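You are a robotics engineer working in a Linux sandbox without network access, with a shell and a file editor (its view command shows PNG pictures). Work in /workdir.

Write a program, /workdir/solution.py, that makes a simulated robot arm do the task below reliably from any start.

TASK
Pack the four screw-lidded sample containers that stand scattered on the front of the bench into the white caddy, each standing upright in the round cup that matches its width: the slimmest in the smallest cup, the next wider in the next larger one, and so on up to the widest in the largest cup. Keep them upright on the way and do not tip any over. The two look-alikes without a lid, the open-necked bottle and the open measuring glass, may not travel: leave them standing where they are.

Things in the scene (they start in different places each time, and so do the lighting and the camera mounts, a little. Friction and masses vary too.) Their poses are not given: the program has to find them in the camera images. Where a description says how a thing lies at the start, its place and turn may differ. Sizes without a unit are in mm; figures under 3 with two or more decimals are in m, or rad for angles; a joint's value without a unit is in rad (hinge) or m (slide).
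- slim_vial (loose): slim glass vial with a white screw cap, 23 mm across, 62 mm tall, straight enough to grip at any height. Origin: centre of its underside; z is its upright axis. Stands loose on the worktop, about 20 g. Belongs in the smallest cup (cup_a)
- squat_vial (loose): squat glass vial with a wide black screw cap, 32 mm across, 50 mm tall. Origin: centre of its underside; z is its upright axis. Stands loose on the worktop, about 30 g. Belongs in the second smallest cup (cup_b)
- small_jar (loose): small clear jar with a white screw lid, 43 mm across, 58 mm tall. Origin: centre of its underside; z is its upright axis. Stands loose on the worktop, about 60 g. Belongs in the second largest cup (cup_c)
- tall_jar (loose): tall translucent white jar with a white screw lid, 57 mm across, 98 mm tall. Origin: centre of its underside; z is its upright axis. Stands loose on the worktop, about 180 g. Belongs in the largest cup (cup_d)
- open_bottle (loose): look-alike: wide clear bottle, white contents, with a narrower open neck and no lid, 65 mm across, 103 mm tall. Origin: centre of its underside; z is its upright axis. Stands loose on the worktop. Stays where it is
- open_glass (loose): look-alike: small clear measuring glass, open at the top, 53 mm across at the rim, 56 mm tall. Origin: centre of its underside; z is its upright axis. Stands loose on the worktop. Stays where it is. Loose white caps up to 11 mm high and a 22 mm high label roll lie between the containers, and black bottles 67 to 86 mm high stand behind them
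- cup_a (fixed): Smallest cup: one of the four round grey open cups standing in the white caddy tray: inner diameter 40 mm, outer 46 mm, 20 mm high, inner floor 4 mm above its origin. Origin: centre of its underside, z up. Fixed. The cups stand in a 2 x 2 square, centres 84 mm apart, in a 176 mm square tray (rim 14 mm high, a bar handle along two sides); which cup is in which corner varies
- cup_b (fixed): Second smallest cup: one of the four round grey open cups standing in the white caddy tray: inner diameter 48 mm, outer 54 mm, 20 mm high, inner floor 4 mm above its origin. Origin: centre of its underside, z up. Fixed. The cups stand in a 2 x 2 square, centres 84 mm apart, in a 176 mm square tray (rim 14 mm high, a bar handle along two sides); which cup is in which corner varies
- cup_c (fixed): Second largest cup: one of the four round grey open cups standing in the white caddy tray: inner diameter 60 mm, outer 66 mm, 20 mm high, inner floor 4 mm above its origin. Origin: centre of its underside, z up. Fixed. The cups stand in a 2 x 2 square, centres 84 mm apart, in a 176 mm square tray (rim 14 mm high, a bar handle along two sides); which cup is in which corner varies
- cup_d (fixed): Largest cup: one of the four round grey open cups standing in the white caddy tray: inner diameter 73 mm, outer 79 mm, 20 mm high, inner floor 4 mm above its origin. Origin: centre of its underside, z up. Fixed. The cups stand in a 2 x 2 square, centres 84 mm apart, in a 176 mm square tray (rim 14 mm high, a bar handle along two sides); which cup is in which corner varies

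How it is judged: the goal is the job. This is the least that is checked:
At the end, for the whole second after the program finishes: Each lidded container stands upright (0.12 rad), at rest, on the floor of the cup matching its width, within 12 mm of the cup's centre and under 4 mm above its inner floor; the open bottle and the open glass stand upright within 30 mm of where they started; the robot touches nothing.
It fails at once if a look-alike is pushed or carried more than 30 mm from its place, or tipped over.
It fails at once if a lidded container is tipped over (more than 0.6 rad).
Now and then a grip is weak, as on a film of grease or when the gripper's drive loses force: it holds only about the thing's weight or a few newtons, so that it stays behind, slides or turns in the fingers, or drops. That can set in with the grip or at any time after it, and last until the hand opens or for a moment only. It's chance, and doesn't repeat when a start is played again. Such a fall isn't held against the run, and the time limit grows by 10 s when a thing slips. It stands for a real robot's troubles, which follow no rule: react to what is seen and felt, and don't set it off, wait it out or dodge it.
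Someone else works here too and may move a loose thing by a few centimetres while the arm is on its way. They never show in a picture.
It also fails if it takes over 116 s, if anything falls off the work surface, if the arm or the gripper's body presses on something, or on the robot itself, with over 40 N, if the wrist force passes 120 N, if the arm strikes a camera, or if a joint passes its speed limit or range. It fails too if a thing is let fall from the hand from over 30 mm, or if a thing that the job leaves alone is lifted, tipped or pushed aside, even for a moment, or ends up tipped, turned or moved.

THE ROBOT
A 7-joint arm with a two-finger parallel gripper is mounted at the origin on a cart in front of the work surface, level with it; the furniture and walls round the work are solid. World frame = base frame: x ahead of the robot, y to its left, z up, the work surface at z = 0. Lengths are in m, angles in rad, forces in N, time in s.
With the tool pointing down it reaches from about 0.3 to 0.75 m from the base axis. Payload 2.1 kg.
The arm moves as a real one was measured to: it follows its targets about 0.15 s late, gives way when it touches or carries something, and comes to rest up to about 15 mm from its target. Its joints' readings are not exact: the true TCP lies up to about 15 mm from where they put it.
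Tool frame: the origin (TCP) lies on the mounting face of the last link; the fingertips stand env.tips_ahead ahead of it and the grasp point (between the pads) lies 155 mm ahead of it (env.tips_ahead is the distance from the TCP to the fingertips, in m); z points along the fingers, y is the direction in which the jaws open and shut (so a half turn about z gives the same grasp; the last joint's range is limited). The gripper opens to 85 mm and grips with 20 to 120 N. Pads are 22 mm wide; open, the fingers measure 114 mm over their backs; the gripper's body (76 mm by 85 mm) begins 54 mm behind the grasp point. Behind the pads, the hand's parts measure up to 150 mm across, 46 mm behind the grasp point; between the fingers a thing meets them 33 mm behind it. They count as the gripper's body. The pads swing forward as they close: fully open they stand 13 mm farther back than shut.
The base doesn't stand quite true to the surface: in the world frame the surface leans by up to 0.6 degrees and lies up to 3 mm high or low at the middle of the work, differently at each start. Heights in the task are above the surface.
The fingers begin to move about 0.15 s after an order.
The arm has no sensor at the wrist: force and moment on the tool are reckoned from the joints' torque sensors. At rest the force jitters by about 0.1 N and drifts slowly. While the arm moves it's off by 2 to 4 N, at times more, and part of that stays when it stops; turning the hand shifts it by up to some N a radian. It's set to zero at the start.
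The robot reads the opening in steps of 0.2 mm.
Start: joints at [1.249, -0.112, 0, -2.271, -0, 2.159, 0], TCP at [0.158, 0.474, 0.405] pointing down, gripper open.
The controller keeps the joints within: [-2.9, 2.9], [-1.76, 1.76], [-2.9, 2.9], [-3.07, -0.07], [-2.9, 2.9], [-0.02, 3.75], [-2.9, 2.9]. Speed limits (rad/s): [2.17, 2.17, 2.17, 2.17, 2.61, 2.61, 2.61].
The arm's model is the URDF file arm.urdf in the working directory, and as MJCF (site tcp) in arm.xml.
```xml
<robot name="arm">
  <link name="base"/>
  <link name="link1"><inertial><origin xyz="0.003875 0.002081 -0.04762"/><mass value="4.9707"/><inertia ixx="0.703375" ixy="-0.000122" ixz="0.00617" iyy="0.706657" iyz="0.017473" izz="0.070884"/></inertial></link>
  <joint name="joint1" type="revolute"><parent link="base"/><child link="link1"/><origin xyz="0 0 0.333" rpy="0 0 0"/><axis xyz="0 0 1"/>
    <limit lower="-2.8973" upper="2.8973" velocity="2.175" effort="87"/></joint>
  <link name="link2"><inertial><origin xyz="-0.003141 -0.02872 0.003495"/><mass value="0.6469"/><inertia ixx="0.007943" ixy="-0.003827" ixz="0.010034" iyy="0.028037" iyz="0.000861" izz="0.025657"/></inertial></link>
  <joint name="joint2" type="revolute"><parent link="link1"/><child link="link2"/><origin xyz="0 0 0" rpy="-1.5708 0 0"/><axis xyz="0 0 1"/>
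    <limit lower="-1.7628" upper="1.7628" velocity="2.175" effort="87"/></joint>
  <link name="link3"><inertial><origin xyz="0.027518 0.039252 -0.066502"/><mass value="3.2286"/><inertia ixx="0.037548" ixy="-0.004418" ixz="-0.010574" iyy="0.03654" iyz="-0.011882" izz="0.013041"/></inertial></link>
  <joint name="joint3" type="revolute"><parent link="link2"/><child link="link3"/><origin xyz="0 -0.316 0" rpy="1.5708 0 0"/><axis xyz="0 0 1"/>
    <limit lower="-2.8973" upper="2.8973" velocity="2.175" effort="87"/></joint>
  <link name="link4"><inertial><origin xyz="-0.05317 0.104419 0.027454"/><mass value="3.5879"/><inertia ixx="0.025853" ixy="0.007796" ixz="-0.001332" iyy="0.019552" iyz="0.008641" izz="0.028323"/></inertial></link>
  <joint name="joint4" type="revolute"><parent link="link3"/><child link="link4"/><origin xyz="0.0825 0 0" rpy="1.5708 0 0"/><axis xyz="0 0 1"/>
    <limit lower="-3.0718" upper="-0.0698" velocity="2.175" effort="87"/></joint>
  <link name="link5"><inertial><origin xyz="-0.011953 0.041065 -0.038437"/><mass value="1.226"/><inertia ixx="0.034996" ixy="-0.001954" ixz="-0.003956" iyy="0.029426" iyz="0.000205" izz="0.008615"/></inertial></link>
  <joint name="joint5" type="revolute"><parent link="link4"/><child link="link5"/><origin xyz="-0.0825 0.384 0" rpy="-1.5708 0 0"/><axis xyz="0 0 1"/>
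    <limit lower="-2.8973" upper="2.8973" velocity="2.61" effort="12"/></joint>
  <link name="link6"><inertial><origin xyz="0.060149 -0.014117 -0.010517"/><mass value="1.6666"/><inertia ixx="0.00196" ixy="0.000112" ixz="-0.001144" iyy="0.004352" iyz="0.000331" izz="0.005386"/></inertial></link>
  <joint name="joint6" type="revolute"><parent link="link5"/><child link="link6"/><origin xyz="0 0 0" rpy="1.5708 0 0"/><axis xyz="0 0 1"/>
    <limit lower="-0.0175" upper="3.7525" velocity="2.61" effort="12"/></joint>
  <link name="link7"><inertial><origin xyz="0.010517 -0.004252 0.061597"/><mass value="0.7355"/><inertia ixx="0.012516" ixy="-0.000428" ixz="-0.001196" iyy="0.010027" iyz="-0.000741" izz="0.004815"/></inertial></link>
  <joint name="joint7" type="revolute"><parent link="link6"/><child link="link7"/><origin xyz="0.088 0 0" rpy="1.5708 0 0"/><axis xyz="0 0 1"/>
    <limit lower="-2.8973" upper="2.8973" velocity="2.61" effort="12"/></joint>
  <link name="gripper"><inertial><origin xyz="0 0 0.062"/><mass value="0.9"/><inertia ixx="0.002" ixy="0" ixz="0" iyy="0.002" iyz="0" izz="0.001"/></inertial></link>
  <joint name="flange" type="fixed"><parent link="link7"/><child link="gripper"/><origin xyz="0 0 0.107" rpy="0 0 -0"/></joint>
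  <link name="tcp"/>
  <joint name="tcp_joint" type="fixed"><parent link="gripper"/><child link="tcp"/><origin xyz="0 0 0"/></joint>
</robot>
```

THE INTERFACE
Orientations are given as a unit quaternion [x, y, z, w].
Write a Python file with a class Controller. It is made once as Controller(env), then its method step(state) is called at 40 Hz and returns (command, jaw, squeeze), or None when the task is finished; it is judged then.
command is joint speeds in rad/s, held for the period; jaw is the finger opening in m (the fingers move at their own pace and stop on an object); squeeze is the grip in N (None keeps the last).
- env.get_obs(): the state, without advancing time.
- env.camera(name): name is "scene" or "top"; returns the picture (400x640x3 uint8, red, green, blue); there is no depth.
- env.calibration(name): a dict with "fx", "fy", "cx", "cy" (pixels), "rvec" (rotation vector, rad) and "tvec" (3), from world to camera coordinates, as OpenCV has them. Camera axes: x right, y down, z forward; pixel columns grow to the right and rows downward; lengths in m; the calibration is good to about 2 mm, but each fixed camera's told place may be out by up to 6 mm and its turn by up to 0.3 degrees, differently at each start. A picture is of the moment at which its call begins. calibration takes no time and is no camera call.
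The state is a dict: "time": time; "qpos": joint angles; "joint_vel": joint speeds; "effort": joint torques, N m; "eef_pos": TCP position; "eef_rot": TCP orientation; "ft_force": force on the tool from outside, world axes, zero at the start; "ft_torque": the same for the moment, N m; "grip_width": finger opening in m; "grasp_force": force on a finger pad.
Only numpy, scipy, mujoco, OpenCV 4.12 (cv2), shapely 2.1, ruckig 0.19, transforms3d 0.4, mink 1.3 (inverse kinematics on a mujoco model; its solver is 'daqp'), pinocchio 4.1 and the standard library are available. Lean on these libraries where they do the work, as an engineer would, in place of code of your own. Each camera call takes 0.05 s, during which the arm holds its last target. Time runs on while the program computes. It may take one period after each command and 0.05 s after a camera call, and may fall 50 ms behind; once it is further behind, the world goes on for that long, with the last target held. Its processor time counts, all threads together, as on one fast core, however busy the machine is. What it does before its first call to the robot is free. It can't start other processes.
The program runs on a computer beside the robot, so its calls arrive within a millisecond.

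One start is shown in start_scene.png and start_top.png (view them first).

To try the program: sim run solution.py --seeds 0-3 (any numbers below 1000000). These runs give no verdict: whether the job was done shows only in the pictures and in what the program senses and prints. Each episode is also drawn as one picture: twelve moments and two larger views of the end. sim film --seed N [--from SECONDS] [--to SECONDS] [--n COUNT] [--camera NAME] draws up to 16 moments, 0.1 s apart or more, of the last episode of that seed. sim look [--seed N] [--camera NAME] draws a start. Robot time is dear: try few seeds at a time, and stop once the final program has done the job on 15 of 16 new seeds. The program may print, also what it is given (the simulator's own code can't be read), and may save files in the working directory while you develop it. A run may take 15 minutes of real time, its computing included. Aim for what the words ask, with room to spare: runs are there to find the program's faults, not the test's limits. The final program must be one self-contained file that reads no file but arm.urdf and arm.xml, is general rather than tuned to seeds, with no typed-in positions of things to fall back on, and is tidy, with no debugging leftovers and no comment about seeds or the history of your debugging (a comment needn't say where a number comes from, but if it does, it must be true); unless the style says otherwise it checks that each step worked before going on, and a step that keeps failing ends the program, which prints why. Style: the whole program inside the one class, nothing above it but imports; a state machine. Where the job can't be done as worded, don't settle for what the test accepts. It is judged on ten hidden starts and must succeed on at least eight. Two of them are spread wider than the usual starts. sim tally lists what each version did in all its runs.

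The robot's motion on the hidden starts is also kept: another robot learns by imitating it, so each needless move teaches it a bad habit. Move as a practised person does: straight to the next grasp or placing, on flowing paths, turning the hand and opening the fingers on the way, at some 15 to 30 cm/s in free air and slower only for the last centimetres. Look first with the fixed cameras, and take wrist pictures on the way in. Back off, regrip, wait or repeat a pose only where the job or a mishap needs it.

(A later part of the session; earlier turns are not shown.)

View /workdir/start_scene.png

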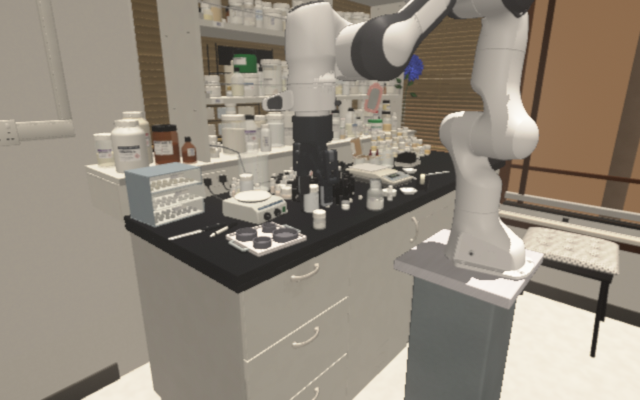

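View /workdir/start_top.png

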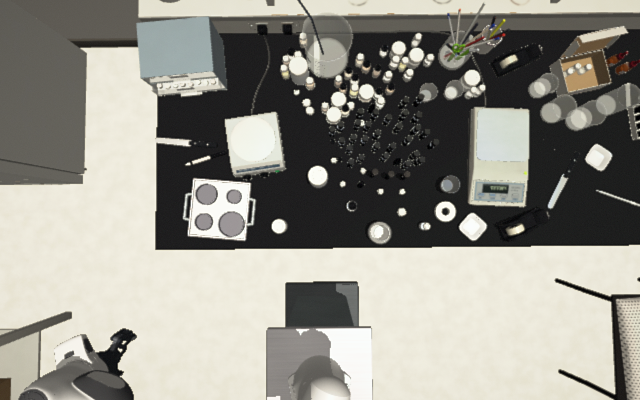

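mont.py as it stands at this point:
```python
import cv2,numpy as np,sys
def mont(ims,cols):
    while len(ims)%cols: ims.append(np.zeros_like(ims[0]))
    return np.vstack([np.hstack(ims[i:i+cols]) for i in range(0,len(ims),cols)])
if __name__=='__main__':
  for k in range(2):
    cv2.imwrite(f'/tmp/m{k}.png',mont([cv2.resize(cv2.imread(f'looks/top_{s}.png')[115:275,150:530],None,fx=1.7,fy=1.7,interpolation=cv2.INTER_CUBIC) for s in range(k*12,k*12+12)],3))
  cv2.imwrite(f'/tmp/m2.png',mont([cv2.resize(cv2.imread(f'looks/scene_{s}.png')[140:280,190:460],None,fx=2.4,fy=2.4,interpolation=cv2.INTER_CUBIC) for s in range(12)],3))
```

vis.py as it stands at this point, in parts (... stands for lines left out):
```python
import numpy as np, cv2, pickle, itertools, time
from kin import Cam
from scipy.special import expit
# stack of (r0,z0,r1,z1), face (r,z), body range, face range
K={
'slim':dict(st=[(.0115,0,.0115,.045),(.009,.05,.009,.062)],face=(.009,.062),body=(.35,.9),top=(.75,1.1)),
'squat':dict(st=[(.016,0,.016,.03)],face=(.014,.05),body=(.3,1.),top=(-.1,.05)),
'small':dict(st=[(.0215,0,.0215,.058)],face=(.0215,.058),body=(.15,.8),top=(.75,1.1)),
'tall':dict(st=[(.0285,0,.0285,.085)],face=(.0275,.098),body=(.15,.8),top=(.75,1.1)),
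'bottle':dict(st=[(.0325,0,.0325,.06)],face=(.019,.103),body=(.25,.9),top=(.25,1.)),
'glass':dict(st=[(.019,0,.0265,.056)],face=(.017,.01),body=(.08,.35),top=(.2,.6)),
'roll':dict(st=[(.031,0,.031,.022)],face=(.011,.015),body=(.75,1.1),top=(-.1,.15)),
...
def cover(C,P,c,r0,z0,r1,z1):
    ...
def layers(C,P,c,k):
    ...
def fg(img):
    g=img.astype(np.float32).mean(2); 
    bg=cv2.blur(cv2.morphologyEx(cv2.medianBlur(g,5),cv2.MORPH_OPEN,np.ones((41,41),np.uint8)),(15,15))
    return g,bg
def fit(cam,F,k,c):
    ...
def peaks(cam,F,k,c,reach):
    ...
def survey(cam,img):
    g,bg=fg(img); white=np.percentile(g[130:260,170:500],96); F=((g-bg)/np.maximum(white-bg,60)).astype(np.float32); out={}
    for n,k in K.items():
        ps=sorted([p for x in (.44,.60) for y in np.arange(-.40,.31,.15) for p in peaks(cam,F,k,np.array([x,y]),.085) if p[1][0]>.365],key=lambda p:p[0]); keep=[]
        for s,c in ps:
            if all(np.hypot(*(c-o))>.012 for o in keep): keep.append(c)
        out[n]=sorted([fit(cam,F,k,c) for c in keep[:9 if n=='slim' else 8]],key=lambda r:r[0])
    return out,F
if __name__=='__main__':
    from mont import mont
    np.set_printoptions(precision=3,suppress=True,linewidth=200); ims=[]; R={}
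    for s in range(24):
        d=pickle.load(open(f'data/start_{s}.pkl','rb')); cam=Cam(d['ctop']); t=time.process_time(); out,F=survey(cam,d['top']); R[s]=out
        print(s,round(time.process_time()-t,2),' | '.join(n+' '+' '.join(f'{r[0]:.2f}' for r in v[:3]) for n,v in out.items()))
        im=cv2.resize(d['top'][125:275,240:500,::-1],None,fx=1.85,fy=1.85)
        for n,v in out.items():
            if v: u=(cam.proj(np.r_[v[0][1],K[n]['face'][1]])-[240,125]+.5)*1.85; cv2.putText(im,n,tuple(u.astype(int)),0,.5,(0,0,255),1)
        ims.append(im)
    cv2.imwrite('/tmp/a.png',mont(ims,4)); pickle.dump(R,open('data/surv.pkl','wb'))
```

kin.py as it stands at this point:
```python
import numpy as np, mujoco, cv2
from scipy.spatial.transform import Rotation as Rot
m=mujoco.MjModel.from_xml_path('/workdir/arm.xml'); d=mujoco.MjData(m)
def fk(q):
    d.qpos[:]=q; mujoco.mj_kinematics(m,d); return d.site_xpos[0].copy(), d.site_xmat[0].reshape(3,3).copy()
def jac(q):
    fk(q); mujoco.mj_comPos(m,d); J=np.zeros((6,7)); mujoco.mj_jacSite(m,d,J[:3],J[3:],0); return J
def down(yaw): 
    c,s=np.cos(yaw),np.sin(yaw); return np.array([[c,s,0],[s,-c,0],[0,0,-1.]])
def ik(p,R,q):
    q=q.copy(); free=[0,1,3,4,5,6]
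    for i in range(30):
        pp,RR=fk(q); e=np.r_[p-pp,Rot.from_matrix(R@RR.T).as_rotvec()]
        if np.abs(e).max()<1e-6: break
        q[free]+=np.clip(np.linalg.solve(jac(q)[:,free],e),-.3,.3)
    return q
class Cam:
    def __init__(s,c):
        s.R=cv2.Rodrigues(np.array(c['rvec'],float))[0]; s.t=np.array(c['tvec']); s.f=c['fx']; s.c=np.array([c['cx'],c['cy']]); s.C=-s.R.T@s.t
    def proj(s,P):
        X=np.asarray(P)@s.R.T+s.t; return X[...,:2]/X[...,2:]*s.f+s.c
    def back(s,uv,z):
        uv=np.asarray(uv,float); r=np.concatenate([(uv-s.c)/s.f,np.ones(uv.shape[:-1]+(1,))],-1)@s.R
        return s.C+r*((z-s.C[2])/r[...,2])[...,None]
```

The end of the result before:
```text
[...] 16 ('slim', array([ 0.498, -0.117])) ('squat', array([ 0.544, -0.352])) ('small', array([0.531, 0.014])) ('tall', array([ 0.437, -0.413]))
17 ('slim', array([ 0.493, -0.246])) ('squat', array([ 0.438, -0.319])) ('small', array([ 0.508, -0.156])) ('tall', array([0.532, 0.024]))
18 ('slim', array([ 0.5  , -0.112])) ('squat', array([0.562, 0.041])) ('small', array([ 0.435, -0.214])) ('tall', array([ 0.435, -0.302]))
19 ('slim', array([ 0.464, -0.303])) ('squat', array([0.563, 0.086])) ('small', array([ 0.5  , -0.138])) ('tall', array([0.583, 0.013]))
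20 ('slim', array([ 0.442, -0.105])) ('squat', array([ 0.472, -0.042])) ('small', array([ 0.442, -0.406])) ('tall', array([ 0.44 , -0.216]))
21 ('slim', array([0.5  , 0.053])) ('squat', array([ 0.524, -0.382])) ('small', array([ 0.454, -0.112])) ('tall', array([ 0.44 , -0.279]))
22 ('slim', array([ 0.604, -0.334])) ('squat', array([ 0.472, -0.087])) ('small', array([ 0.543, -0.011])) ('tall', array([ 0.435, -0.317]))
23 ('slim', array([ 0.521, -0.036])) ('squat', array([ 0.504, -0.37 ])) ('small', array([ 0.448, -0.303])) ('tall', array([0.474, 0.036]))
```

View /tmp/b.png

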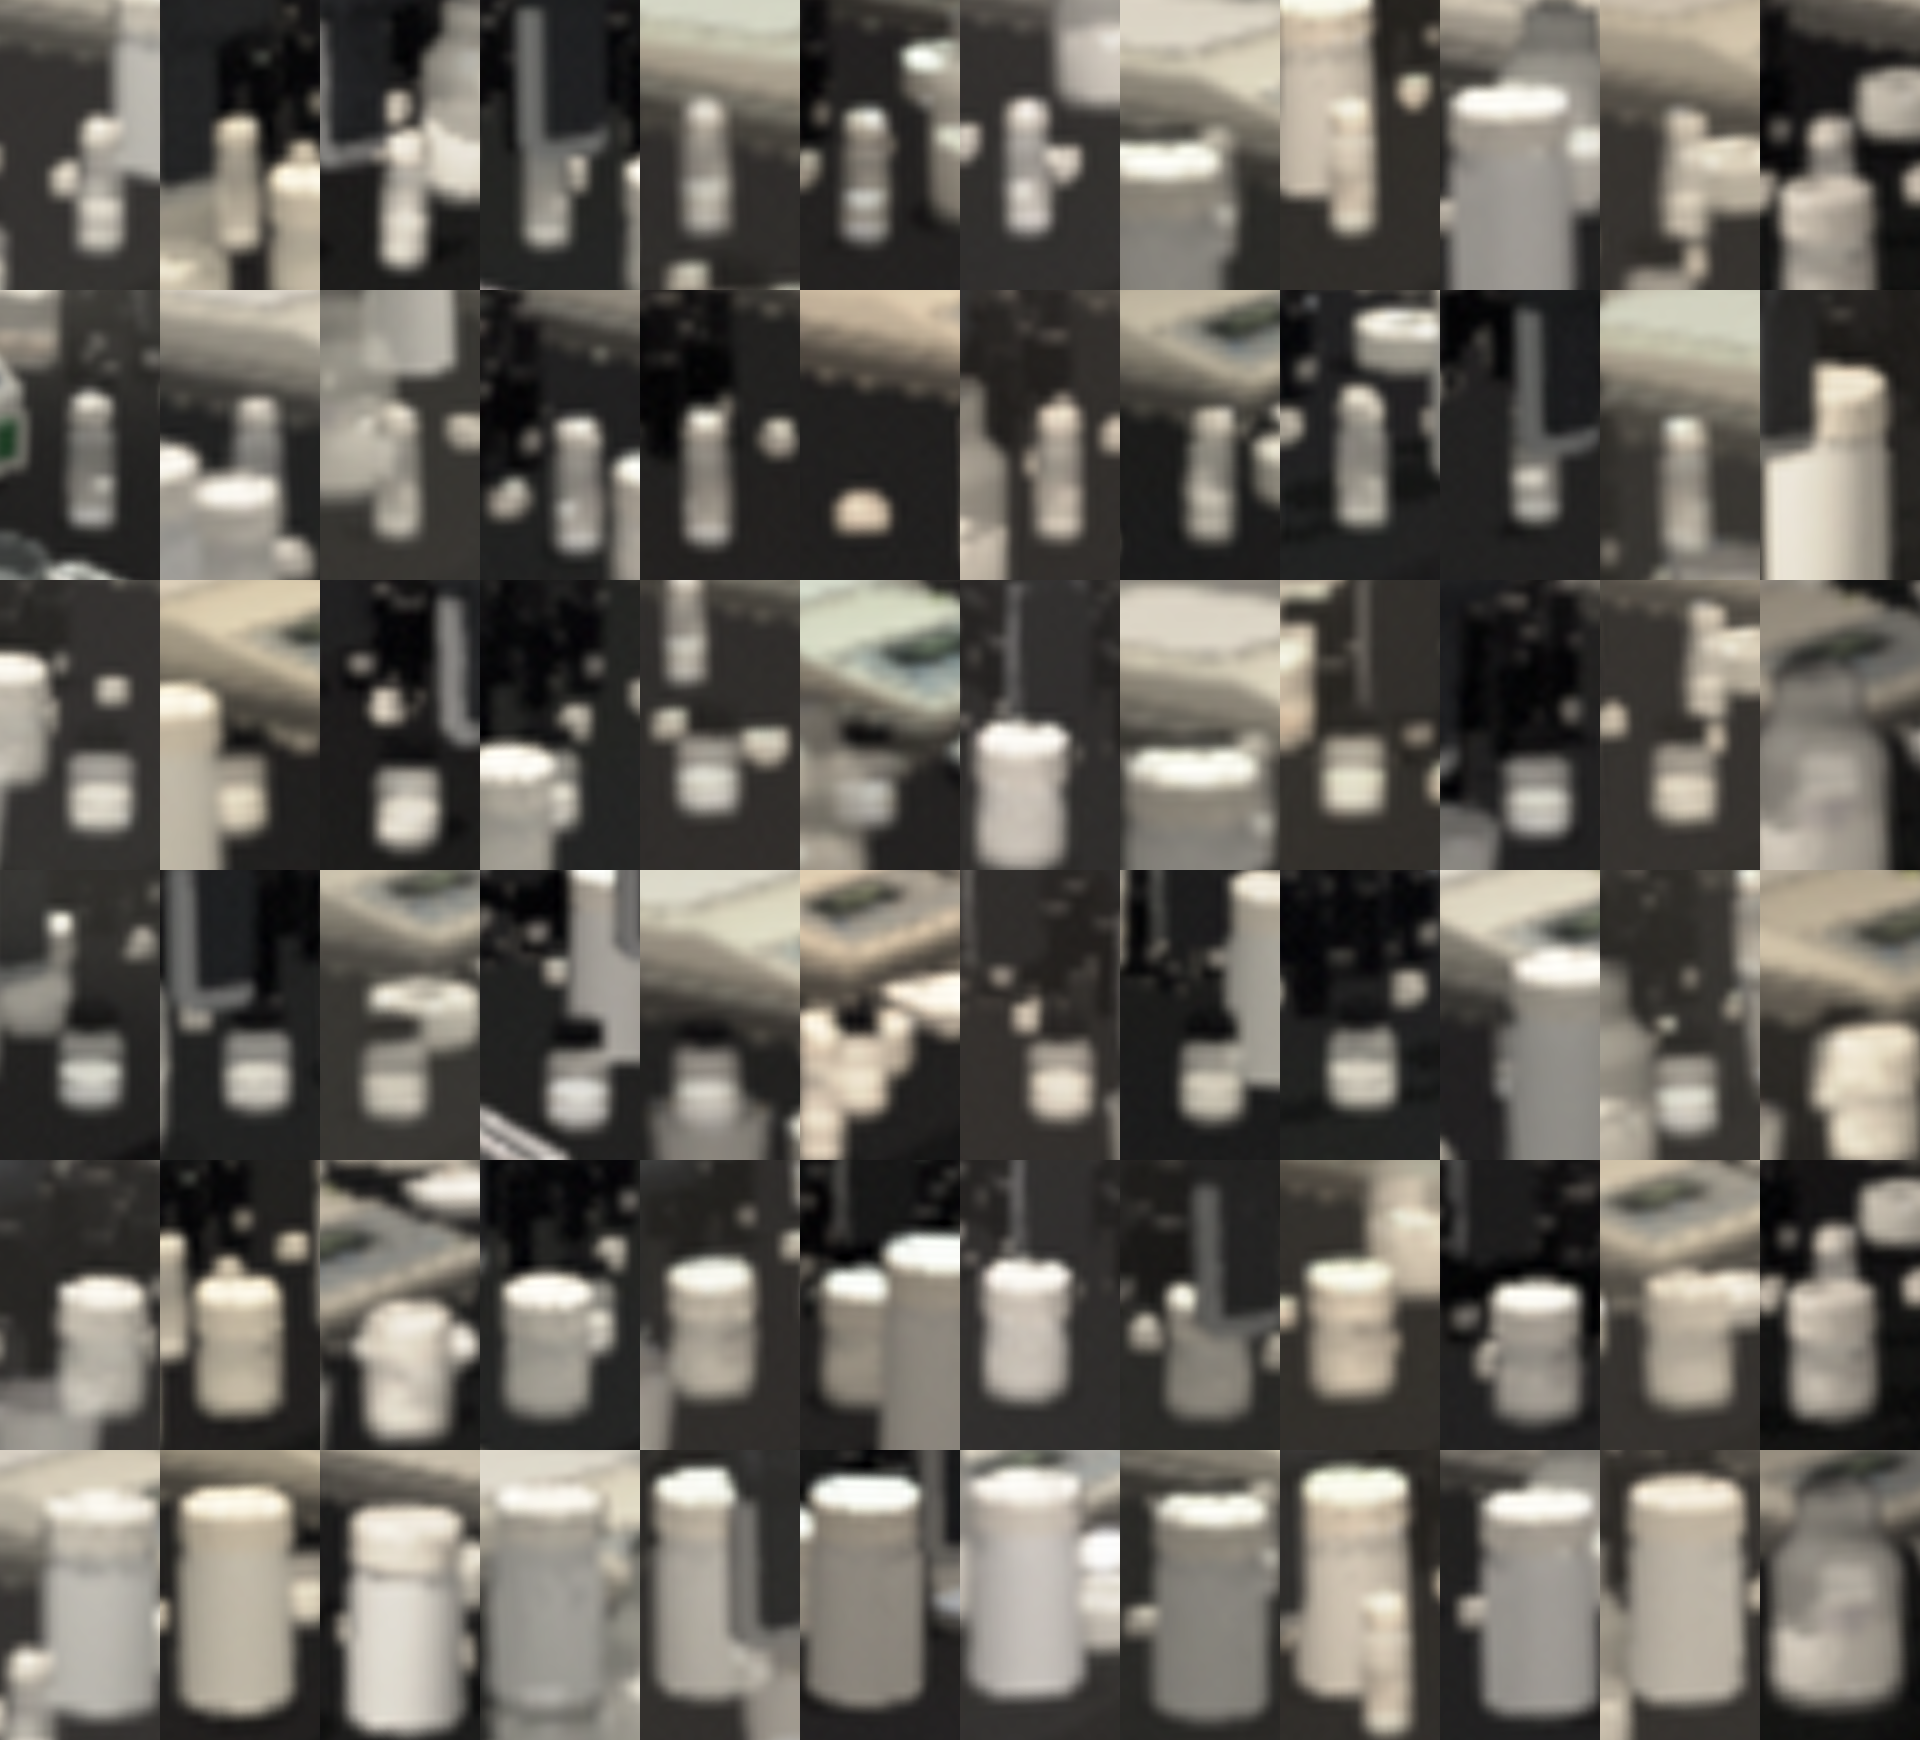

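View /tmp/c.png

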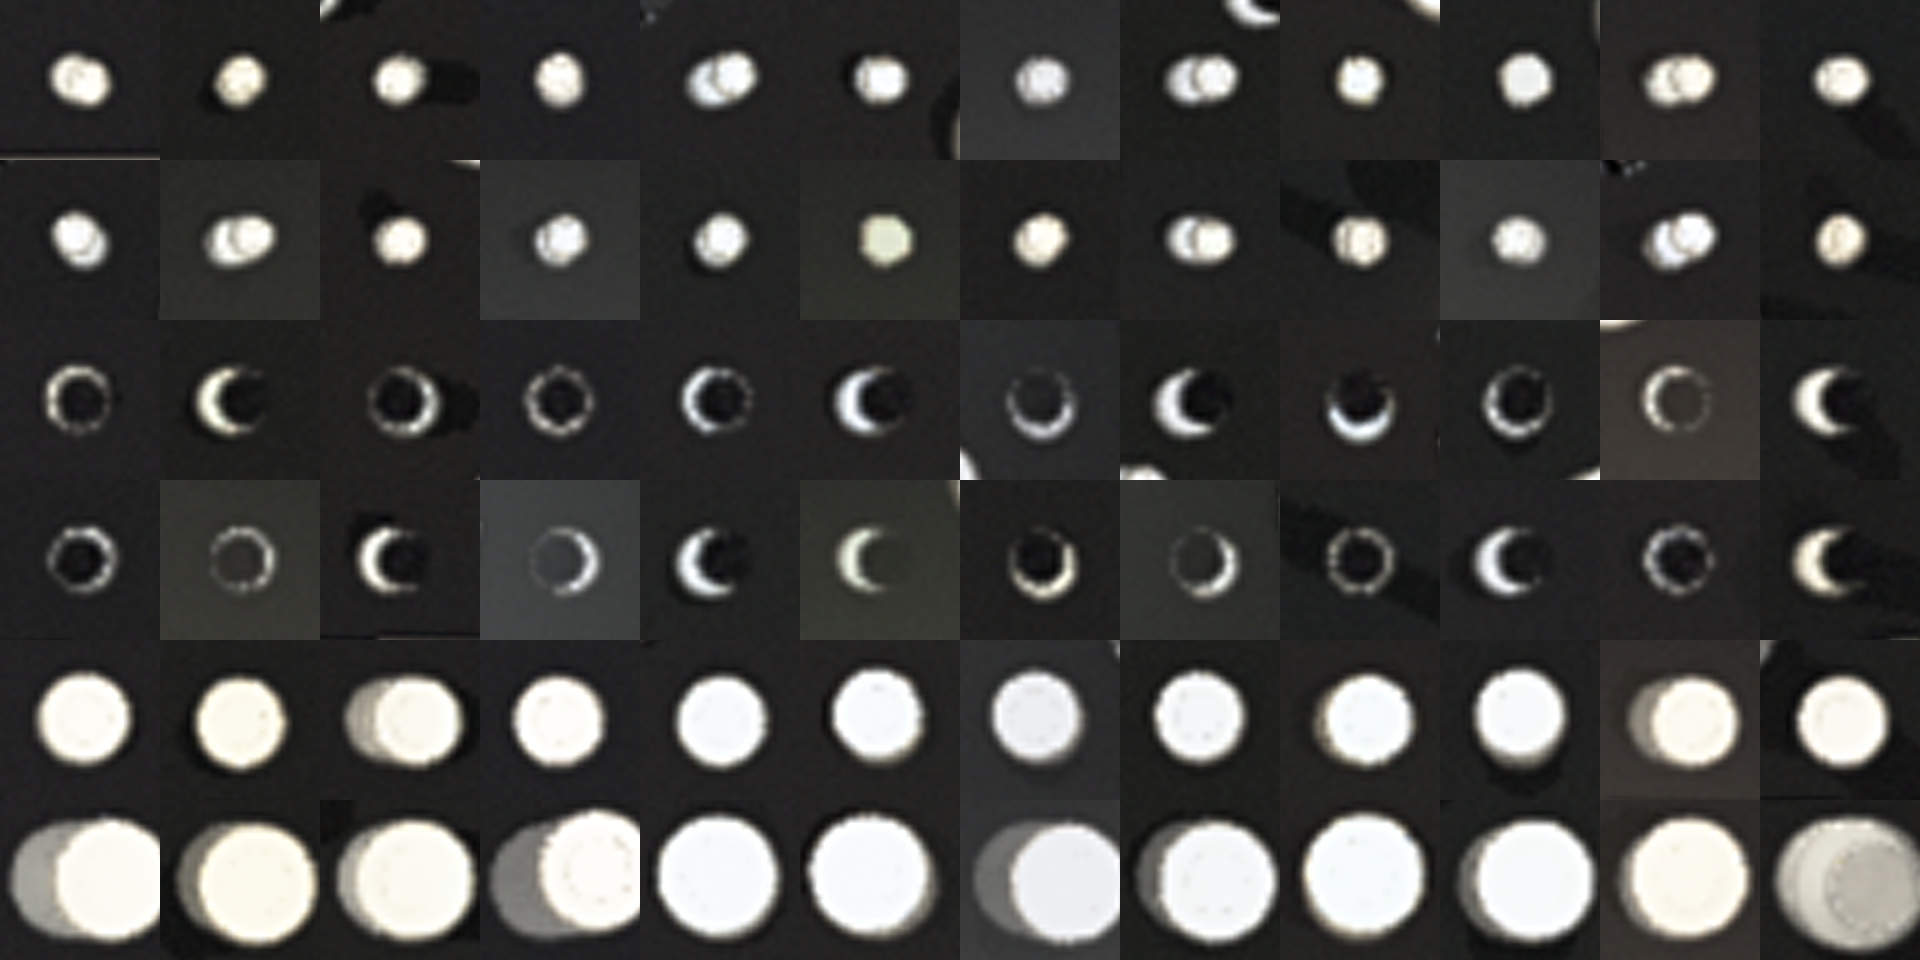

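```bash
cd /workdir; python - <<'E'
s=open('vis.py').read()
s=s.replace("    return g,bg","    return g,np.minimum(bg,np.median(bg[150:240,260:460])+50)")
s=s.replace("for x in (.44,.60)","for x in (.44,.56,.68)").replace("p[1][0]>.365]","p[1][0]>.365 and np.hypot(*p[1])<.75]").replace("/.0011)","/BL[0])").replace("def cover","BL=[.0011]\ndef cover").replace("body=(.35,.9)","body=(.35,1.)")
open('vis.py','w').write(s)
E
python vis.py >/dev/null; cat > tune.py <<'E'
from vis import *; import vis, copy
from scipy.optimize import minimize
np.set_printoptions(precision=4,suppress=True,linewidth=200)
R=pickle.load(open('data/surv.pkl','rb')); S=[]
for s in range(24):
    d=pickle.load(open(f'data/start_{s}.pkl','rb')); cam=Cam(d['ctop']); g,bg=fg(d['top']); w=np.percentile(g[130:260,170:500],96); S.append((cam,((g-bg)/np.maximum(w-bg,60)).astype(np.float32)))
import sys
n=sys.argv[1]; k=copy.deepcopy(K[n]); k['st']=k['st'][:1]
def f(x,pr=0):
    k['st']=[tuple(x[:4]/1000)]; k['face']=(x[4]/1000,k['face'][1]); vis.BL[0]=x[5]/3000
    r=[fit(*S[s],k,R[s][n][0][1]) for s in range(24)]; m=np.array([a[0] for a in r])
    if pr: print(n,x,'\n',np.sort(m).round(2),'\n',np.percentile([a[2] for a in r],[0,50,100],axis=0).T)
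    return np.sort(m)[:20].mean()+1e-4*(min(x[1],0)**2)
x=np.r_[np.array(k['st'][0])*1000,k['face'][0]*1000,3.3]; x0=x.copy()
r=minimize(f,x,method='Nelder-Mead',options=dict(maxfev=350,initial_simplex=np.vstack([x,x+np.diag([1,6,1,-8,1,.5])]))); f(r.x,1)
E
export OMP_NUM_THREADS=1; for n in slim squat small tall bottle glass roll; do echo $n; done | xargs -P4 -n1 python tune.py
```

```bash
cd /workdir; cat > v4.py <<'E'
import pickle,glob,cv2,numpy as np
from kin import *; from mont import mont
D=pickle.load(open(sorted(glob.glob('data/m*.pkl'))[0],'rb'))
cam=Cam(D['ctop']); ims=[]
for o in D['shots'][5:]:
    p,R=fk(o['otop']['qpos']); R6=d.xmat[6].reshape(3,3)
    a,b=np.meshgrid(np.arange(.06,-.06,-.0003),np.arange(.06,-.06,-.0003))
    uv=cam.proj(p-R[:,2]*.19+b[...,None]*R6[:,0]-a[...,None]*R6[:,2]).astype(np.float32)
    ims.append(cv2.remap(o['top'][...,::-1].copy(),uv[...,0],uv[...,1],cv2.INTER_CUBIC))
cv2.imwrite('/tmp/a.png',mont(ims,5))
cam=Cam(D['cscene']); ims=[]
for o in D['shots'][:10]:
    p,R=fk(o['oscene']['qpos']); l=np.cross(p-cam.C,[0,0,1]); l/=np.linalg.norm(l)
    a,z=np.meshgrid(np.arange(-.1,.1,.0005),np.arange(-.03,.19,.0005)); uv=cam.proj(p+a[...,None]*l+z[...,None]*R[:,2]).astype(np.float32)
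    im=(255*(cv2.remap(o['scene'][...,::-1].copy(),uv[...,0],uv[...,1],cv2.INTER_CUBIC)/255)**.6).astype(np.uint8); im[::20,:6]=(0,0,255); im[:6,::20]=(0,0,255); im[60,:30]=(0,0,255); ims.append(im)
cv2.imwrite('/tmp/b.png',mont(ims,5))
E
python v4.py
```

View /tmp/a.png

View /tmp/b.png

```text
slim [11.1076 10.6605 10.4314 56.1448  7.9862  3.4314] 
 [0.08 0.08 0.09 0.09 0.09 0.09 0.09 0.09 0.1  0.1  0.11 0.11 0.11 0.11 0.11 0.11 0.12 0.12 0.12 0.13 0.13 0.14 0.19 0.19] 
 [[0.6293 0.7987 0.9496]
 [0.9674 0.9975 1.0431]]
small [ 23.8705  28.8865  -1.8955 -80.7405  20.7053   4.3708] 
 [0.   0.   0.   0.   0.   0.   0.   0.   0.   0.   0.   0.   0.   0.   0.   0.   0.   0.01 0.01 0.01 0.01 0.01 0.02 0.04] 
 [[0.4208 0.475  0.4752]
 [0.9904 0.9989 1.036 ]]
squat [15.4993 13.0752 14.181  31.4064 13.5076  3.2415] 
 [0.11 0.11 0.12 0.14 0.14 0.14 0.14 0.14 0.14 0.15 0.17 0.17 0.18 0.18 0.2  0.2  0.22 0.23 0.26 0.27 0.3  0.31 0.34 0.36] 
 [[ 0.8013  0.928   1.    ]
 [-0.0559 -0.0313  0.0205]]
tall [28.9034  4.722  27.8144 81.1811 27.5889  3.0094] 
 [0.04 0.04 0.04 0.04 0.04 0.04 0.04 0.04 0.04 0.04 0.05 0.05 0.05 0.05 0.05 0.05 0.06 0.06 0.06 0.07 0.08 0.08 0.09 0.1 ] 
 [[0.207  0.3581 0.6138]
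 [0.9969 1.0089 1.0576]]
glass [20.6661  1.2111 27.3588 52.7883 18.1242  1.8157] 
 [0.1  0.1  0.11 0.11 0.11 0.12 0.12 0.12 0.12 0.12 0.12 0.12 0.12 0.13 0.16 0.16 0.19 0.2  0.21 0.22 0.24 0.26 0.27 0.67] 
 [[0.08   0.2526 0.35  ]
 [0.2    0.4859 0.5649]]
bottle [30.7309 11.8505 32.0179 58.3114 17.6135  3.752 ] 
 [0.09 0.1  0.11 0.12 0.12 0.13 0.13 0.14 0.15 0.15 0.15 0.16 0.16 0.16 0.17 0.17 0.17 0.17 0.17 0.17 0.18 0.19 0.19 0.19] 
 [[0.4737 0.7776 0.9   ]
 [0.4581 0.8849 1.    ]]
roll [30.8634 12.2388 30.7643 17.6861 11.1675  3.3804] 
 [0.06 0.06 0.06 0.06 0.06 0.06 0.06 0.06 0.07 0.07 0.07 0.07 0.07 0.07 0.07 0.07 0.07 0.07 0.08 0.08 0.08 0.09 0.1  0.11] 
 [[ 0.9646  1.0138  1.0674]
 [-0.0486  0.0084  0.0668]]
/workdir/vis.py:42: RuntimeWarning: invalid value encountered in scalar divide
  return np.sqrt((w*r*r).sum()/(mo*mo).sum()),c,lv
```

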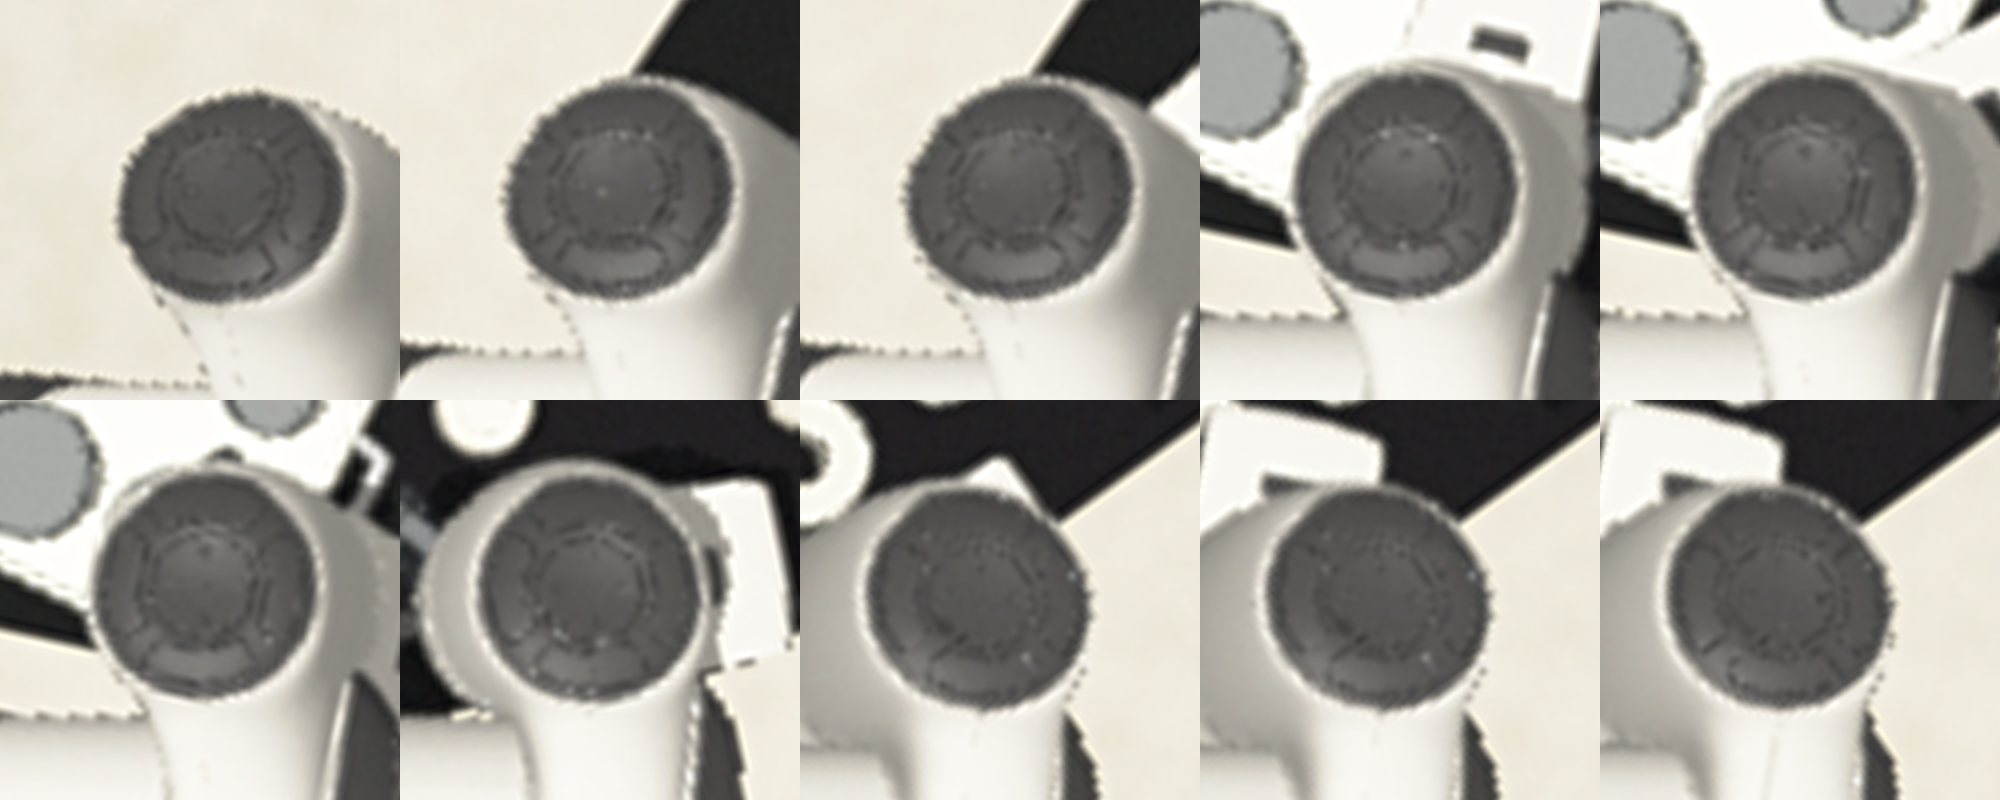

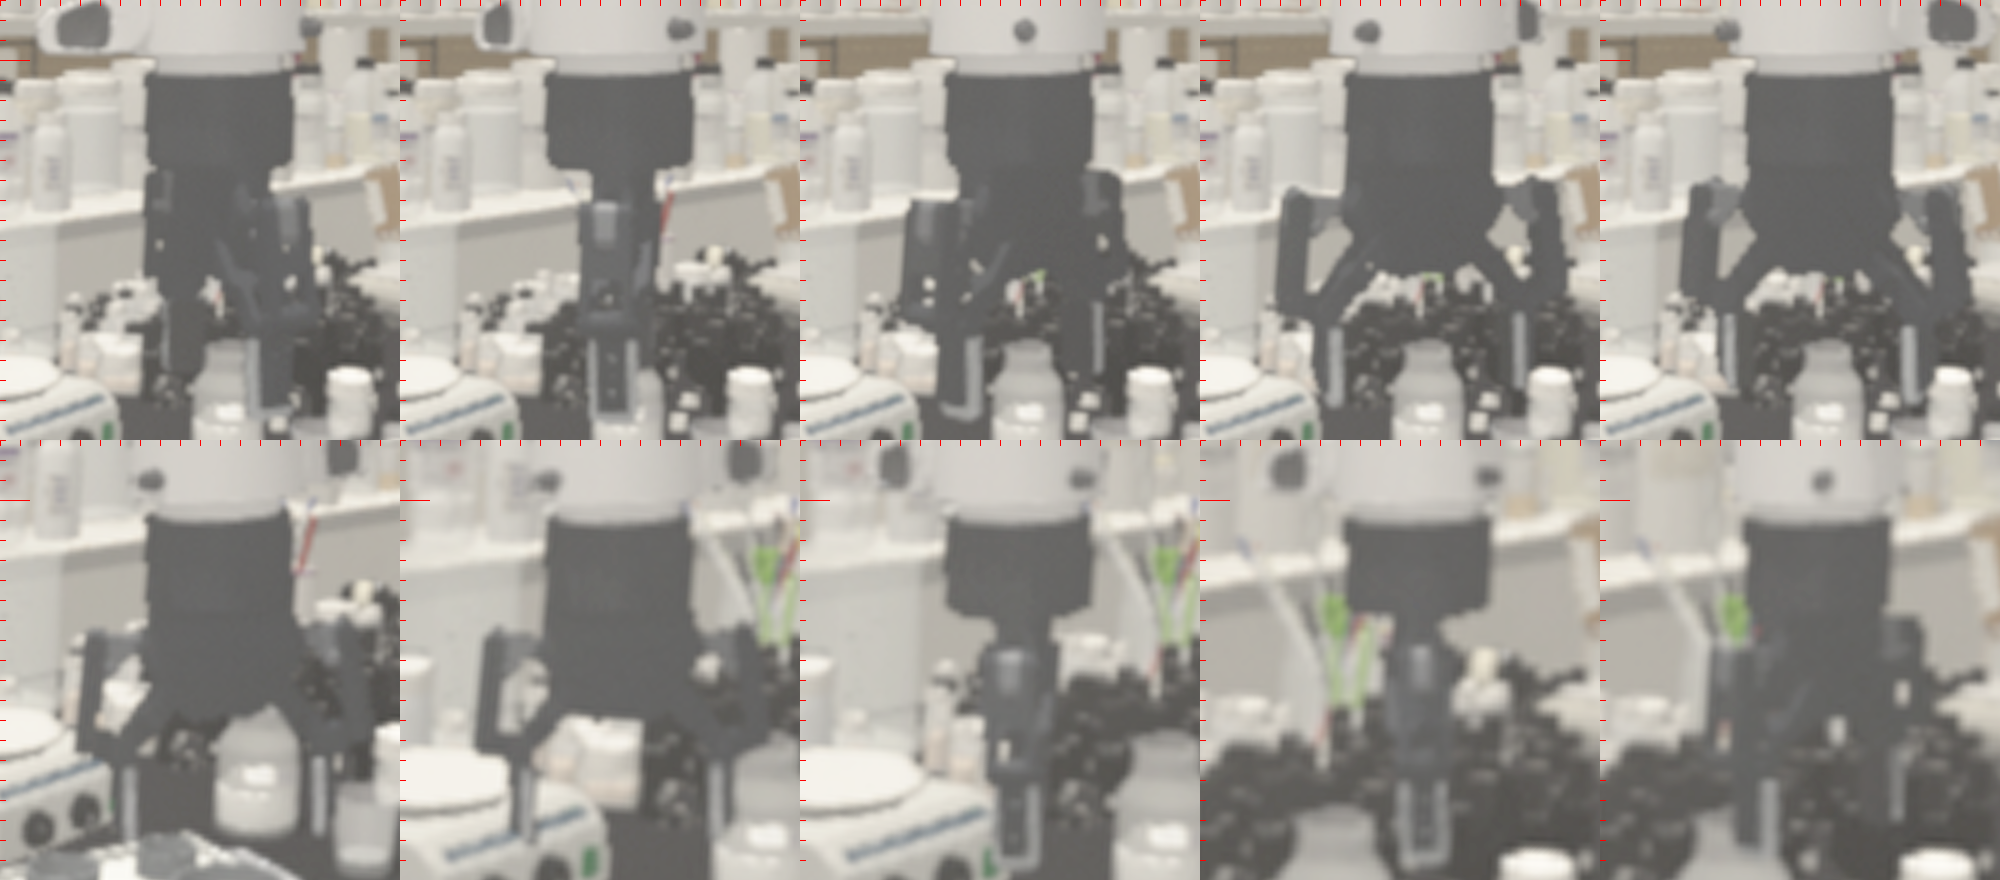

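```bash
cd /workdir; cat > capfit.py <<'E'
import pickle,glob,cv2,numpy as np
from kin import *
from scipy.optimize import least_squares
np.set_printoptions(precision=4,suppress=True,linewidth=200)
D=pickle.load(open(sorted(glob.glob('data/m*.pkl'))[0],'rb')); cam=Cam(D['ctop'])
obs=[]; th=np.linspace(0,2*np.pi,48,endpoint=False)
for o in D['shots'][5:]:
    p,R=fk(o['otop']['qpos']); R6=d.xmat[6].reshape(3,3).copy(); g=o['top'].astype(np.float32).mean(2)
    rs=np.arange(.024,.044,.0005); c=p-R[:,2]*.19; dirs=np.cos(th)[:,None]*R6[:,0]+np.sin(th)[:,None]*R6[:,2]
    uv=cam.proj(c+dirs[:,None]*rs[:,None]).astype(np.float32); pr=cv2.remap(g,uv[...,0],uv[...,1],cv2.INTER_CUBIC)
    gr=pr[:,4:]-pr[:,:-4]; k=gr.argmax(1); ok=gr.max(1)>25
    obs.append((p,R[:,2].copy(),R6,cam.proj(c+dirs*rs[k+2][:,None])[ok]))
def res(x):
    out=[]
    for p,z,R6,uv in obs:
        n=-z*np.cos(x[3])+R6[:,0]*np.sin(x[3]); c=p-z*x[2]+R6[:,0]*x[0]+R6[:,2]*x[1]
        r=cam.back(uv,0)-cam.C; P=cam.C+r*((c-cam.C)@n/(r@n))[:,None]; e=P-c; b=e@R6[:,2]; a=np.sqrt(np.maximum((e*e).sum(1)-b*b,0))
        out.append((np.hypot(a*x[5],b)-x[4])*1000)
    return np.concatenate(out)
r=least_squares(res,[0,0,.19,0,.033,1],loss='soft_l1',f_scale=.5); print(r.x,np.std(r.fun),np.median(np.abs(r.fun)))
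E
python capfit.py
cat > mysim.py <<'E'
import numpy as np, mujoco
KQ=np.array([40,30,50,25,35,25,10.]);DQ=np.array([5,6.5,5,5,3,2.1,1.]);KX=np.repeat([750,15.],3);DX=np.repeat([33,1.8],3)
class Arm:
    def __init__(s,fr=1.,delay=.06,bias=1.):
        s.m=mujoco.MjModel.from_xml_path('/workdir/arm.xml'); s.m.opt.timestep=.0025; s.m.opt.integrator=3; s.m.opt.noslip_iterations=5; s.m.dof_frictionloss[:]=np.array([.92,.94,.96,.85,.9,.98,.44])*fr
        s.m.dof_solimp[:,:2]=.999; s.m.dof_damping[:]=DQ
        s.d=mujoco.MjData(s.m); s.qc=np.array([1.249,-0.112,0,-2.271,0,2.159,0]); s.d.qpos[:]=s.qc; mujoco.mj_forward(s.m,s.d); s.h=[s.qc.copy()]*int(delay/.0025+1); s.bias=bias; s.load=0; s.log=[]
    def adv(s,v,T):
        J=np.zeros((6,7))
        for i in range(round(T/.0025)):
            s.qc=s.qc+v*.0025; s.h.append(s.qc); t=s.h.pop(0); d=s.d
            mujoco.mj_jacSite(s.m,d,J[:3],J[3:],0); e=t-d.qpos
            d.qfrc_applied[:]=KQ*e+J.T@(KX*(J@e)-DX*(J@d.qvel))+d.qfrc_bias+J[2]*(-1.8*s.bias-s.load); mujoco.mj_step(s.m,d)
            if i%10==9: s.log.append((d.time,d.site_xpos[0]+.155*d.site_xmat[0].reshape(3,3)[:,2],d.site_xmat[0].copy(),v.copy()))
if __name__=='__main__':
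    import pickle,glob
    D=pickle.load(open(sorted(glob.glob('data/m*.pkl'))[0],'rb')); L=D['log']
    for dl in (.04,.05,.06,.07,.08):
        a=Arm(delay=dl); E=[]
        for l0,l1 in zip(L,L[1:]):
            dt=l1[0]['time']-l0[0]['time']
            if dt>.03: a.adv(np.zeros(7),dt-.025)
            a.adv((l1[1]-l0[1])*40,.025); E.append(a.d.qpos-l1[0]['qpos'])
        print(dl,(np.std(E,0)*1000).round(2))
E
python mysim.py
```

```text
[ 0.0044 -0.0012  0.1711  0.1746  0.0341  0.9654] 1.8093640154416986 0.9204811247772968
0.04 [ 5.13  2.94  0.95  3.38  0.04  3.14 20.85]
0.05 [ 3.63  2.51  0.95  2.79  0.04  2.9  15.36]
0.06 [2.2  2.14 0.95 2.25 0.04 2.71 9.9 ]
0.07 [1.11 1.87 0.95 1.82 0.04 2.57 4.58]
0.08 [1.56 1.74 0.96 1.59 0.04 2.49 2.2 ]
```

```bash
cd /workdir; cat > ctl.py <<'E'
from mysim import *; from kin import *; import kin, itertools
from scipy.ndimage import uniform_filter1d as uf
np.set_printoptions(precision=1,suppress=True,linewidth=200)
FR=np.array([.9,.9,.9,.85,.9,.95,.43])
def seg(a,b,t0,T,t,sm):
    x=a+(b-a)*np.clip((t-t0-sm*.75)/T,0,1); return uf(uf(x,int(sm*40),mode='nearest'),int(sm*20),mode='nearest')
t=np.arange(0,14,.025)
X=np.stack([seg(.158,.55,.1,2.4,t,.5)+seg(0,-.12,5.3,1.6,t,.5)+seg(0,.02,9.6,2.2,t,.5),seg(.474,-.05,.1,2.4,t,.5)+seg(0,.35,5.3,1.6,t,.5)+seg(0,-.6,9.6,2.2,t,.5),
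 seg(.25,.15,.1,2,t,.5)+seg(0,-.1,2.75,.6,t,.4)+seg(0,.11,4.8,.6,t,.4)+seg(0,-.09,7.2,.5,t,.4)+seg(0,-.02,7.9,.5,t,.2)+seg(0,.1,9.2,.55,t,.4)+seg(0,-.1,12.1,.6,t,.4),seg(1.249,.3,.1,2.2,t,.5)+seg(0,.5,5.3,1.5,t,.5)+seg(0,-1,9.6,2,t,.5)],1)
Q=[];q=np.array([1.249,-0.112,0,-2.271,0,2.159,0])
for x in X: q=ik(x[:3]+[0,0,.155],down(x[3]),q); Q.append(q)
Q=np.array(Q); V=np.gradient(Q,.025,axis=0); A=np.gradient(V,.025,axis=0)
def run(kp,ki,lam,ff,fr,catch,pics=True,v0=.015,pre=0):
    a=Arm(fr,.075); a.load=0; I=np.zeros(3); E=[]; i=0; n=0; Mm=np.zeros((7,7)); last=None; slack=np.zeros(7); fs=np.zeros(7); C=[]
    while i<len(t)-8:
        q=a.d.qpos.copy(); j=i+4; J=jac(Q[j]); mujoco.mj_crb(m,d); mujoco.mj_fullM(m,Mm,d.qM) if hasattr(d,'qM') else mujoco.mj_fullM(m,d,Mm)
        K=np.diag(KQ)+J.T@(KX[:,None]*J); Dm=np.diag(DQ)+J.T@(DX[:,None]*J)
        p,R=fk(q); e=X[i,:3]-p-.155*R[:,2]; E.append(e); Jp=J[:3]+np.cross(J[3:].T,R[:,2]*.155).T
        I=np.clip(I+ki*np.clip(e,-.003,.003)*.025,-6,6)
        fs+=.5*(np.tanh((V[j]+lam*(Q[i]-q))/v0)-fs)
        tau=Dm@V[j]+Mm@A[j]+ff*FR*fs+Jp.T@(I+kp*e)
        want=Q[j]+np.linalg.solve(K,tau)
        if last is None: last=a.qc.copy()
        step=(want-last)/max(1,n); lag=want-a.qc-step
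        v=(step+catch*lag)/.025; last=want; a.adv(v,.025); i+=1; n=1; C.append(v)
        if pics and any(abs(t[i]-x)<.01 for x in (1.2,1.8,2.4,2.8,5.6,7.,7.4,10.4,11.,11.6,12.1)): a.adv(np.zeros(7),.05); E+= [e,e]; i+=2; n=3
    E=np.array(E)*1000; P=np.array([l[1] for l in a.log]); sp=np.linalg.norm(np.diff(P,axis=0),axis=1)*40
    tilt=np.array([np.degrees(np.arccos(-l[2][8])) for l in a.log])
    ex=np.hypot(E[:,0],E[:,1]); w=lambda a,b:slice(int(a*40),int(b*40))
    return np.r_[[ex[w(*s)].max() for s in [(3.3,3.9),(3.9,4.8),(7.7,8.2),(8.2,9.2),(12.6,13.2),(13.2,13.7)]],np.abs(E[w(4,4.8),2]).max(),np.abs(E[w(8.8,9.2),2]).max(),np.abs(E).max(),tilt[[165,350,540]].max(),np.abs(C).max()],sp
if __name__=='__main__':
  for kp,ki,lam,ff in [(0,0,0,0),(0,0,0,.9),(0,2000,0,.9),(300,2000,0,.9),(300,2000,2,.8),(0,1500,2,.8),(300,3000,1,.9),(300,2000,4,.7),(600,3000,2,.7)]:
    print(kp,ki,lam,ff)
    for fr in (.7,1,1.3): print('   ',run(kp,ki,lam,ff,fr,.35)[0])
  for c in (.2,.35,.6,1): print(c,run(300,2000,2,.8,1,c)[1][40:100]*100)
E
python ctl.py
```

```text
0 0 0 0
Traceback (most recent call last):
  File "/workdir/ctl.py", line 34, in <module>
    for fr in (.7,1,1.3): print('   ',run(kp,ki,lam,ff,fr,.35)[0])
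                                      ~~~^^^^^^^^^^^^^^^^^^^^^
  File "/workdir/ctl.py", line 16, in run
    q=a.d.qpos.copy(); j=i+4; J=jac(Q[j]); mujoco.mj_crb(m,d); mujoco.mj_fullM(m,Mm,d.qM) if hasattr(d,'qM') else mujoco.mj_fullM(m,d,Mm)
                                                               ~~~~~~~~~~~~~~~^^^^^^^^^^^
TypeError: mj_fullM(): incompatible function arguments. The following argument types are supported:
    1. (m: mujoco._structs.MjModel, d: mujoco._structs.MjData, dst: typing.Annotated[numpy.typing.NDArray[numpy.float64], "[m, n]", "flags.writeable", "flags.c_contiguous"]) -> None

Invoked with: <mujoco._structs.MjModel object at 0x7f87f7981c70>, array([[0., 0., 0., 0., 0., 0., 0.],
       [0., 0., 0., 0., 0., 0., 0.],
       [0., 0., 0., 0., 0., 0., 0.],
       [0., 0., 0., 0., 0., 0., 0.],
       [0., 0., 0., 0., 0., 0., 0.],
       [0., 0., 0., 0., 0., 0., 0.],
       [0., 0., 0., 0., 0., 0., 0.]]), array([0., 0., 0., 0., 0., 0., 0., 0., 0., 0., 0., 0., 0., 0., 0., 0., 0., 0., 0., 0., 0., 0., 0., 0., 0., 0., 0., 0.])
```

```bash
cd /workdir; sed -i "s/mujoco.mj_crb(m,d); mujoco.mj_fullM(m,Mm,d.qM) if.*/mujoco.mj_makeM(m,d); mujoco.mj_fullM(m,d,Mm)/" ctl.py; python ctl.py
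```

```text
0 0 0 0
    [4.8 4.1 3.6 3.1 4.8 3.6 0.1 0.1 9.5 1.  1.1]
    [ 7.   6.2  5.8  4.1  7.   6.4  0.9  0.7 11.8  1.4  1.1]
    [ 9.1  8.3  8.3  6.4  9.   9.   1.8  1.6 14.   1.6  1.1]
0 0 0 0.9
    [0.6 0.7 1.2 1.2 0.7 0.8 2.4 2.3 7.2 0.1 1.1]
    [1.5 1.6 1.6 1.6 1.3 1.5 1.5 1.6 7.9 0.3 1.1]
    [3.1 2.6 2.4 2.3 3.  2.4 0.7 0.8 8.8 0.7 1.1]
0 2000 0 0.9
    [1.6 0.4 2.3 0.3 1.8 0.9 0.  0.  6.9 0.2 1.1]
    [0.8 0.1 2.5 0.8 1.2 0.9 0.1 0.  7.  0.1 1.1]
    [0.9 0.2 3.5 1.8 1.2 0.9 0.  0.1 7.  0.4 1.1]
300 2000 0 0.9
    [2.5 0.8 1.9 0.4 4.2 0.6 0.2 0.1 8.2 0.3 1.1]
    [2.4 1.4 2.1 1.  4.2 1.1 0.4 0.4 8.1 0.1 1.1]
    [2.2 1.6 3.2 1.3 4.1 1.5 1.  0.4 8.1 0.4 1.1]
300 2000 2 0.8
    [2.8 0.4 2.  0.7 4.6 0.6 0.1 0.1 8.3 0.1 1.1]
    [3.  0.7 1.9 0.8 4.6 0.4 0.6 0.4 8.1 0.2 1.1]
    [2.8 1.1 2.9 1.5 4.5 1.  1.1 0.4 8.  0.5 1.1]
0 1500 2 0.8
    [1.5 0.4 1.9 0.7 1.7 1.  0.1 0.1 6.9 0.1 1.1]
    [1.1 0.2 2.1 1.1 1.4 1.3 0.  0.1 6.9 0.2 1.1]
    [1.3 0.3 2.1 1.6 1.7 1.3 0.1 0.  6.8 0.5 1.1]
300 3000 1 0.9
    [2.8 0.1 2.5 0.8 5.1 0.9 0.2 0.2 8.4 0.2 1.1]
    [2.8 0.4 2.1 1.2 5.1 0.9 0.9 0.7 8.5 0.2 1.1]
    [2.5 1.5 3.4 1.4 5.  0.6 1.4 0.9 8.4 0.4 1.1]
300 2000 4 0.7
    [3.3 0.5 2.  0.5 4.7 1.1 0.2 0.1 8.2 0.1 1.1]
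    [3.4 0.4 1.9 0.9 4.8 0.3 0.8 0.3 8.2 0.3 1.1]
    [3.  1.1 2.7 1.5 4.7 1.  1.3 0.3 8.  0.5 1.1]
600 3000 2 0.7
    [12.7 13.9 20.3 23.1 24.5 26.4  3.   0.7 25.1  1.1  1.2]
    [8.6 4.1 5.2 2.5 9.2 4.8 3.  0.8 9.8 0.4 1.2]
    [ 7.4  3.   2.9  1.7  9.7  2.   2.3  0.  10.2  0.4  1.2]
0.2 [27.6 27.6 27.6 27.7 27.7 27.7 27.7 27.7 27.7 27.7 27.4 25.1 21.4 19.6 19.9 21.5 24.  26.8 29.6 32.1 34.  35.2 35.6 35.3 34.4 33.1 31.6 30.  28.3 26.9 25.7 24.8 24.4 24.3 24.2 22.4 19.6 18.6 19.6
 21.8 24.6 27.8 30.8 33.4 35.4 36.5 36.7 36.2 35.  33.4 31.5 29.6 27.7 26.  24.7 23.8 23.6 23.7 23.9 22.6]
0.35 [27.6 27.6 27.6 27.7 27.7 27.7 27.7 27.7 27.7 27.7 27.4 25.1 21.5 20.3 21.4 23.7 26.3 29.  31.4 33.2 34.3 34.6 34.3 33.5 32.2 30.8 29.3 27.9 26.5 25.4 24.7 24.3 24.3 24.6 24.8 23.2 20.6 20.2 21.8
 24.5 27.5 30.3 32.8 34.6 35.5 35.7 35.2 34.  32.5 30.7 28.9 27.1 25.6 24.5 23.7 23.4 23.6 24.2 24.7 23.5]
0.6 [27.6 27.6 27.6 27.7 27.7 27.7 27.7 27.7 27.7 27.7 27.4 25.1 21.7 21.5 23.5 26.  28.4 30.4 31.9 32.8 33.1 32.9 32.2 31.3 30.1 28.9 27.8 26.8 25.9 25.3 25.  24.9 25.1 25.5 25.8 24.1 21.5 21.9 24.2
 27.  29.5 31.5 33.  33.9 34.  33.6 32.7 31.5 30.1 28.6 27.2 26.  25.1 24.5 24.2 24.2 24.7 25.3 25.8 24.5]
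1 [27.6 27.6 27.6 27.7 27.7 27.7 27.7 27.7 27.7 27.7 27.4 25.1 22.  23.2 25.6 27.6 29.2 30.4 31.2 31.6 31.6 31.3 30.6 29.8 28.9 28.1 27.3 26.7 26.1 25.8 25.6 25.7 25.9 26.3 26.4 24.7 22.2 23.7 26.3
 28.4 30.  31.3 32.1 32.4 32.3 31.7 30.9 29.9 28.8 27.8 26.8 26.  25.5 25.1 25.  25.1 25.5 26.1 26.4 25. ]
```

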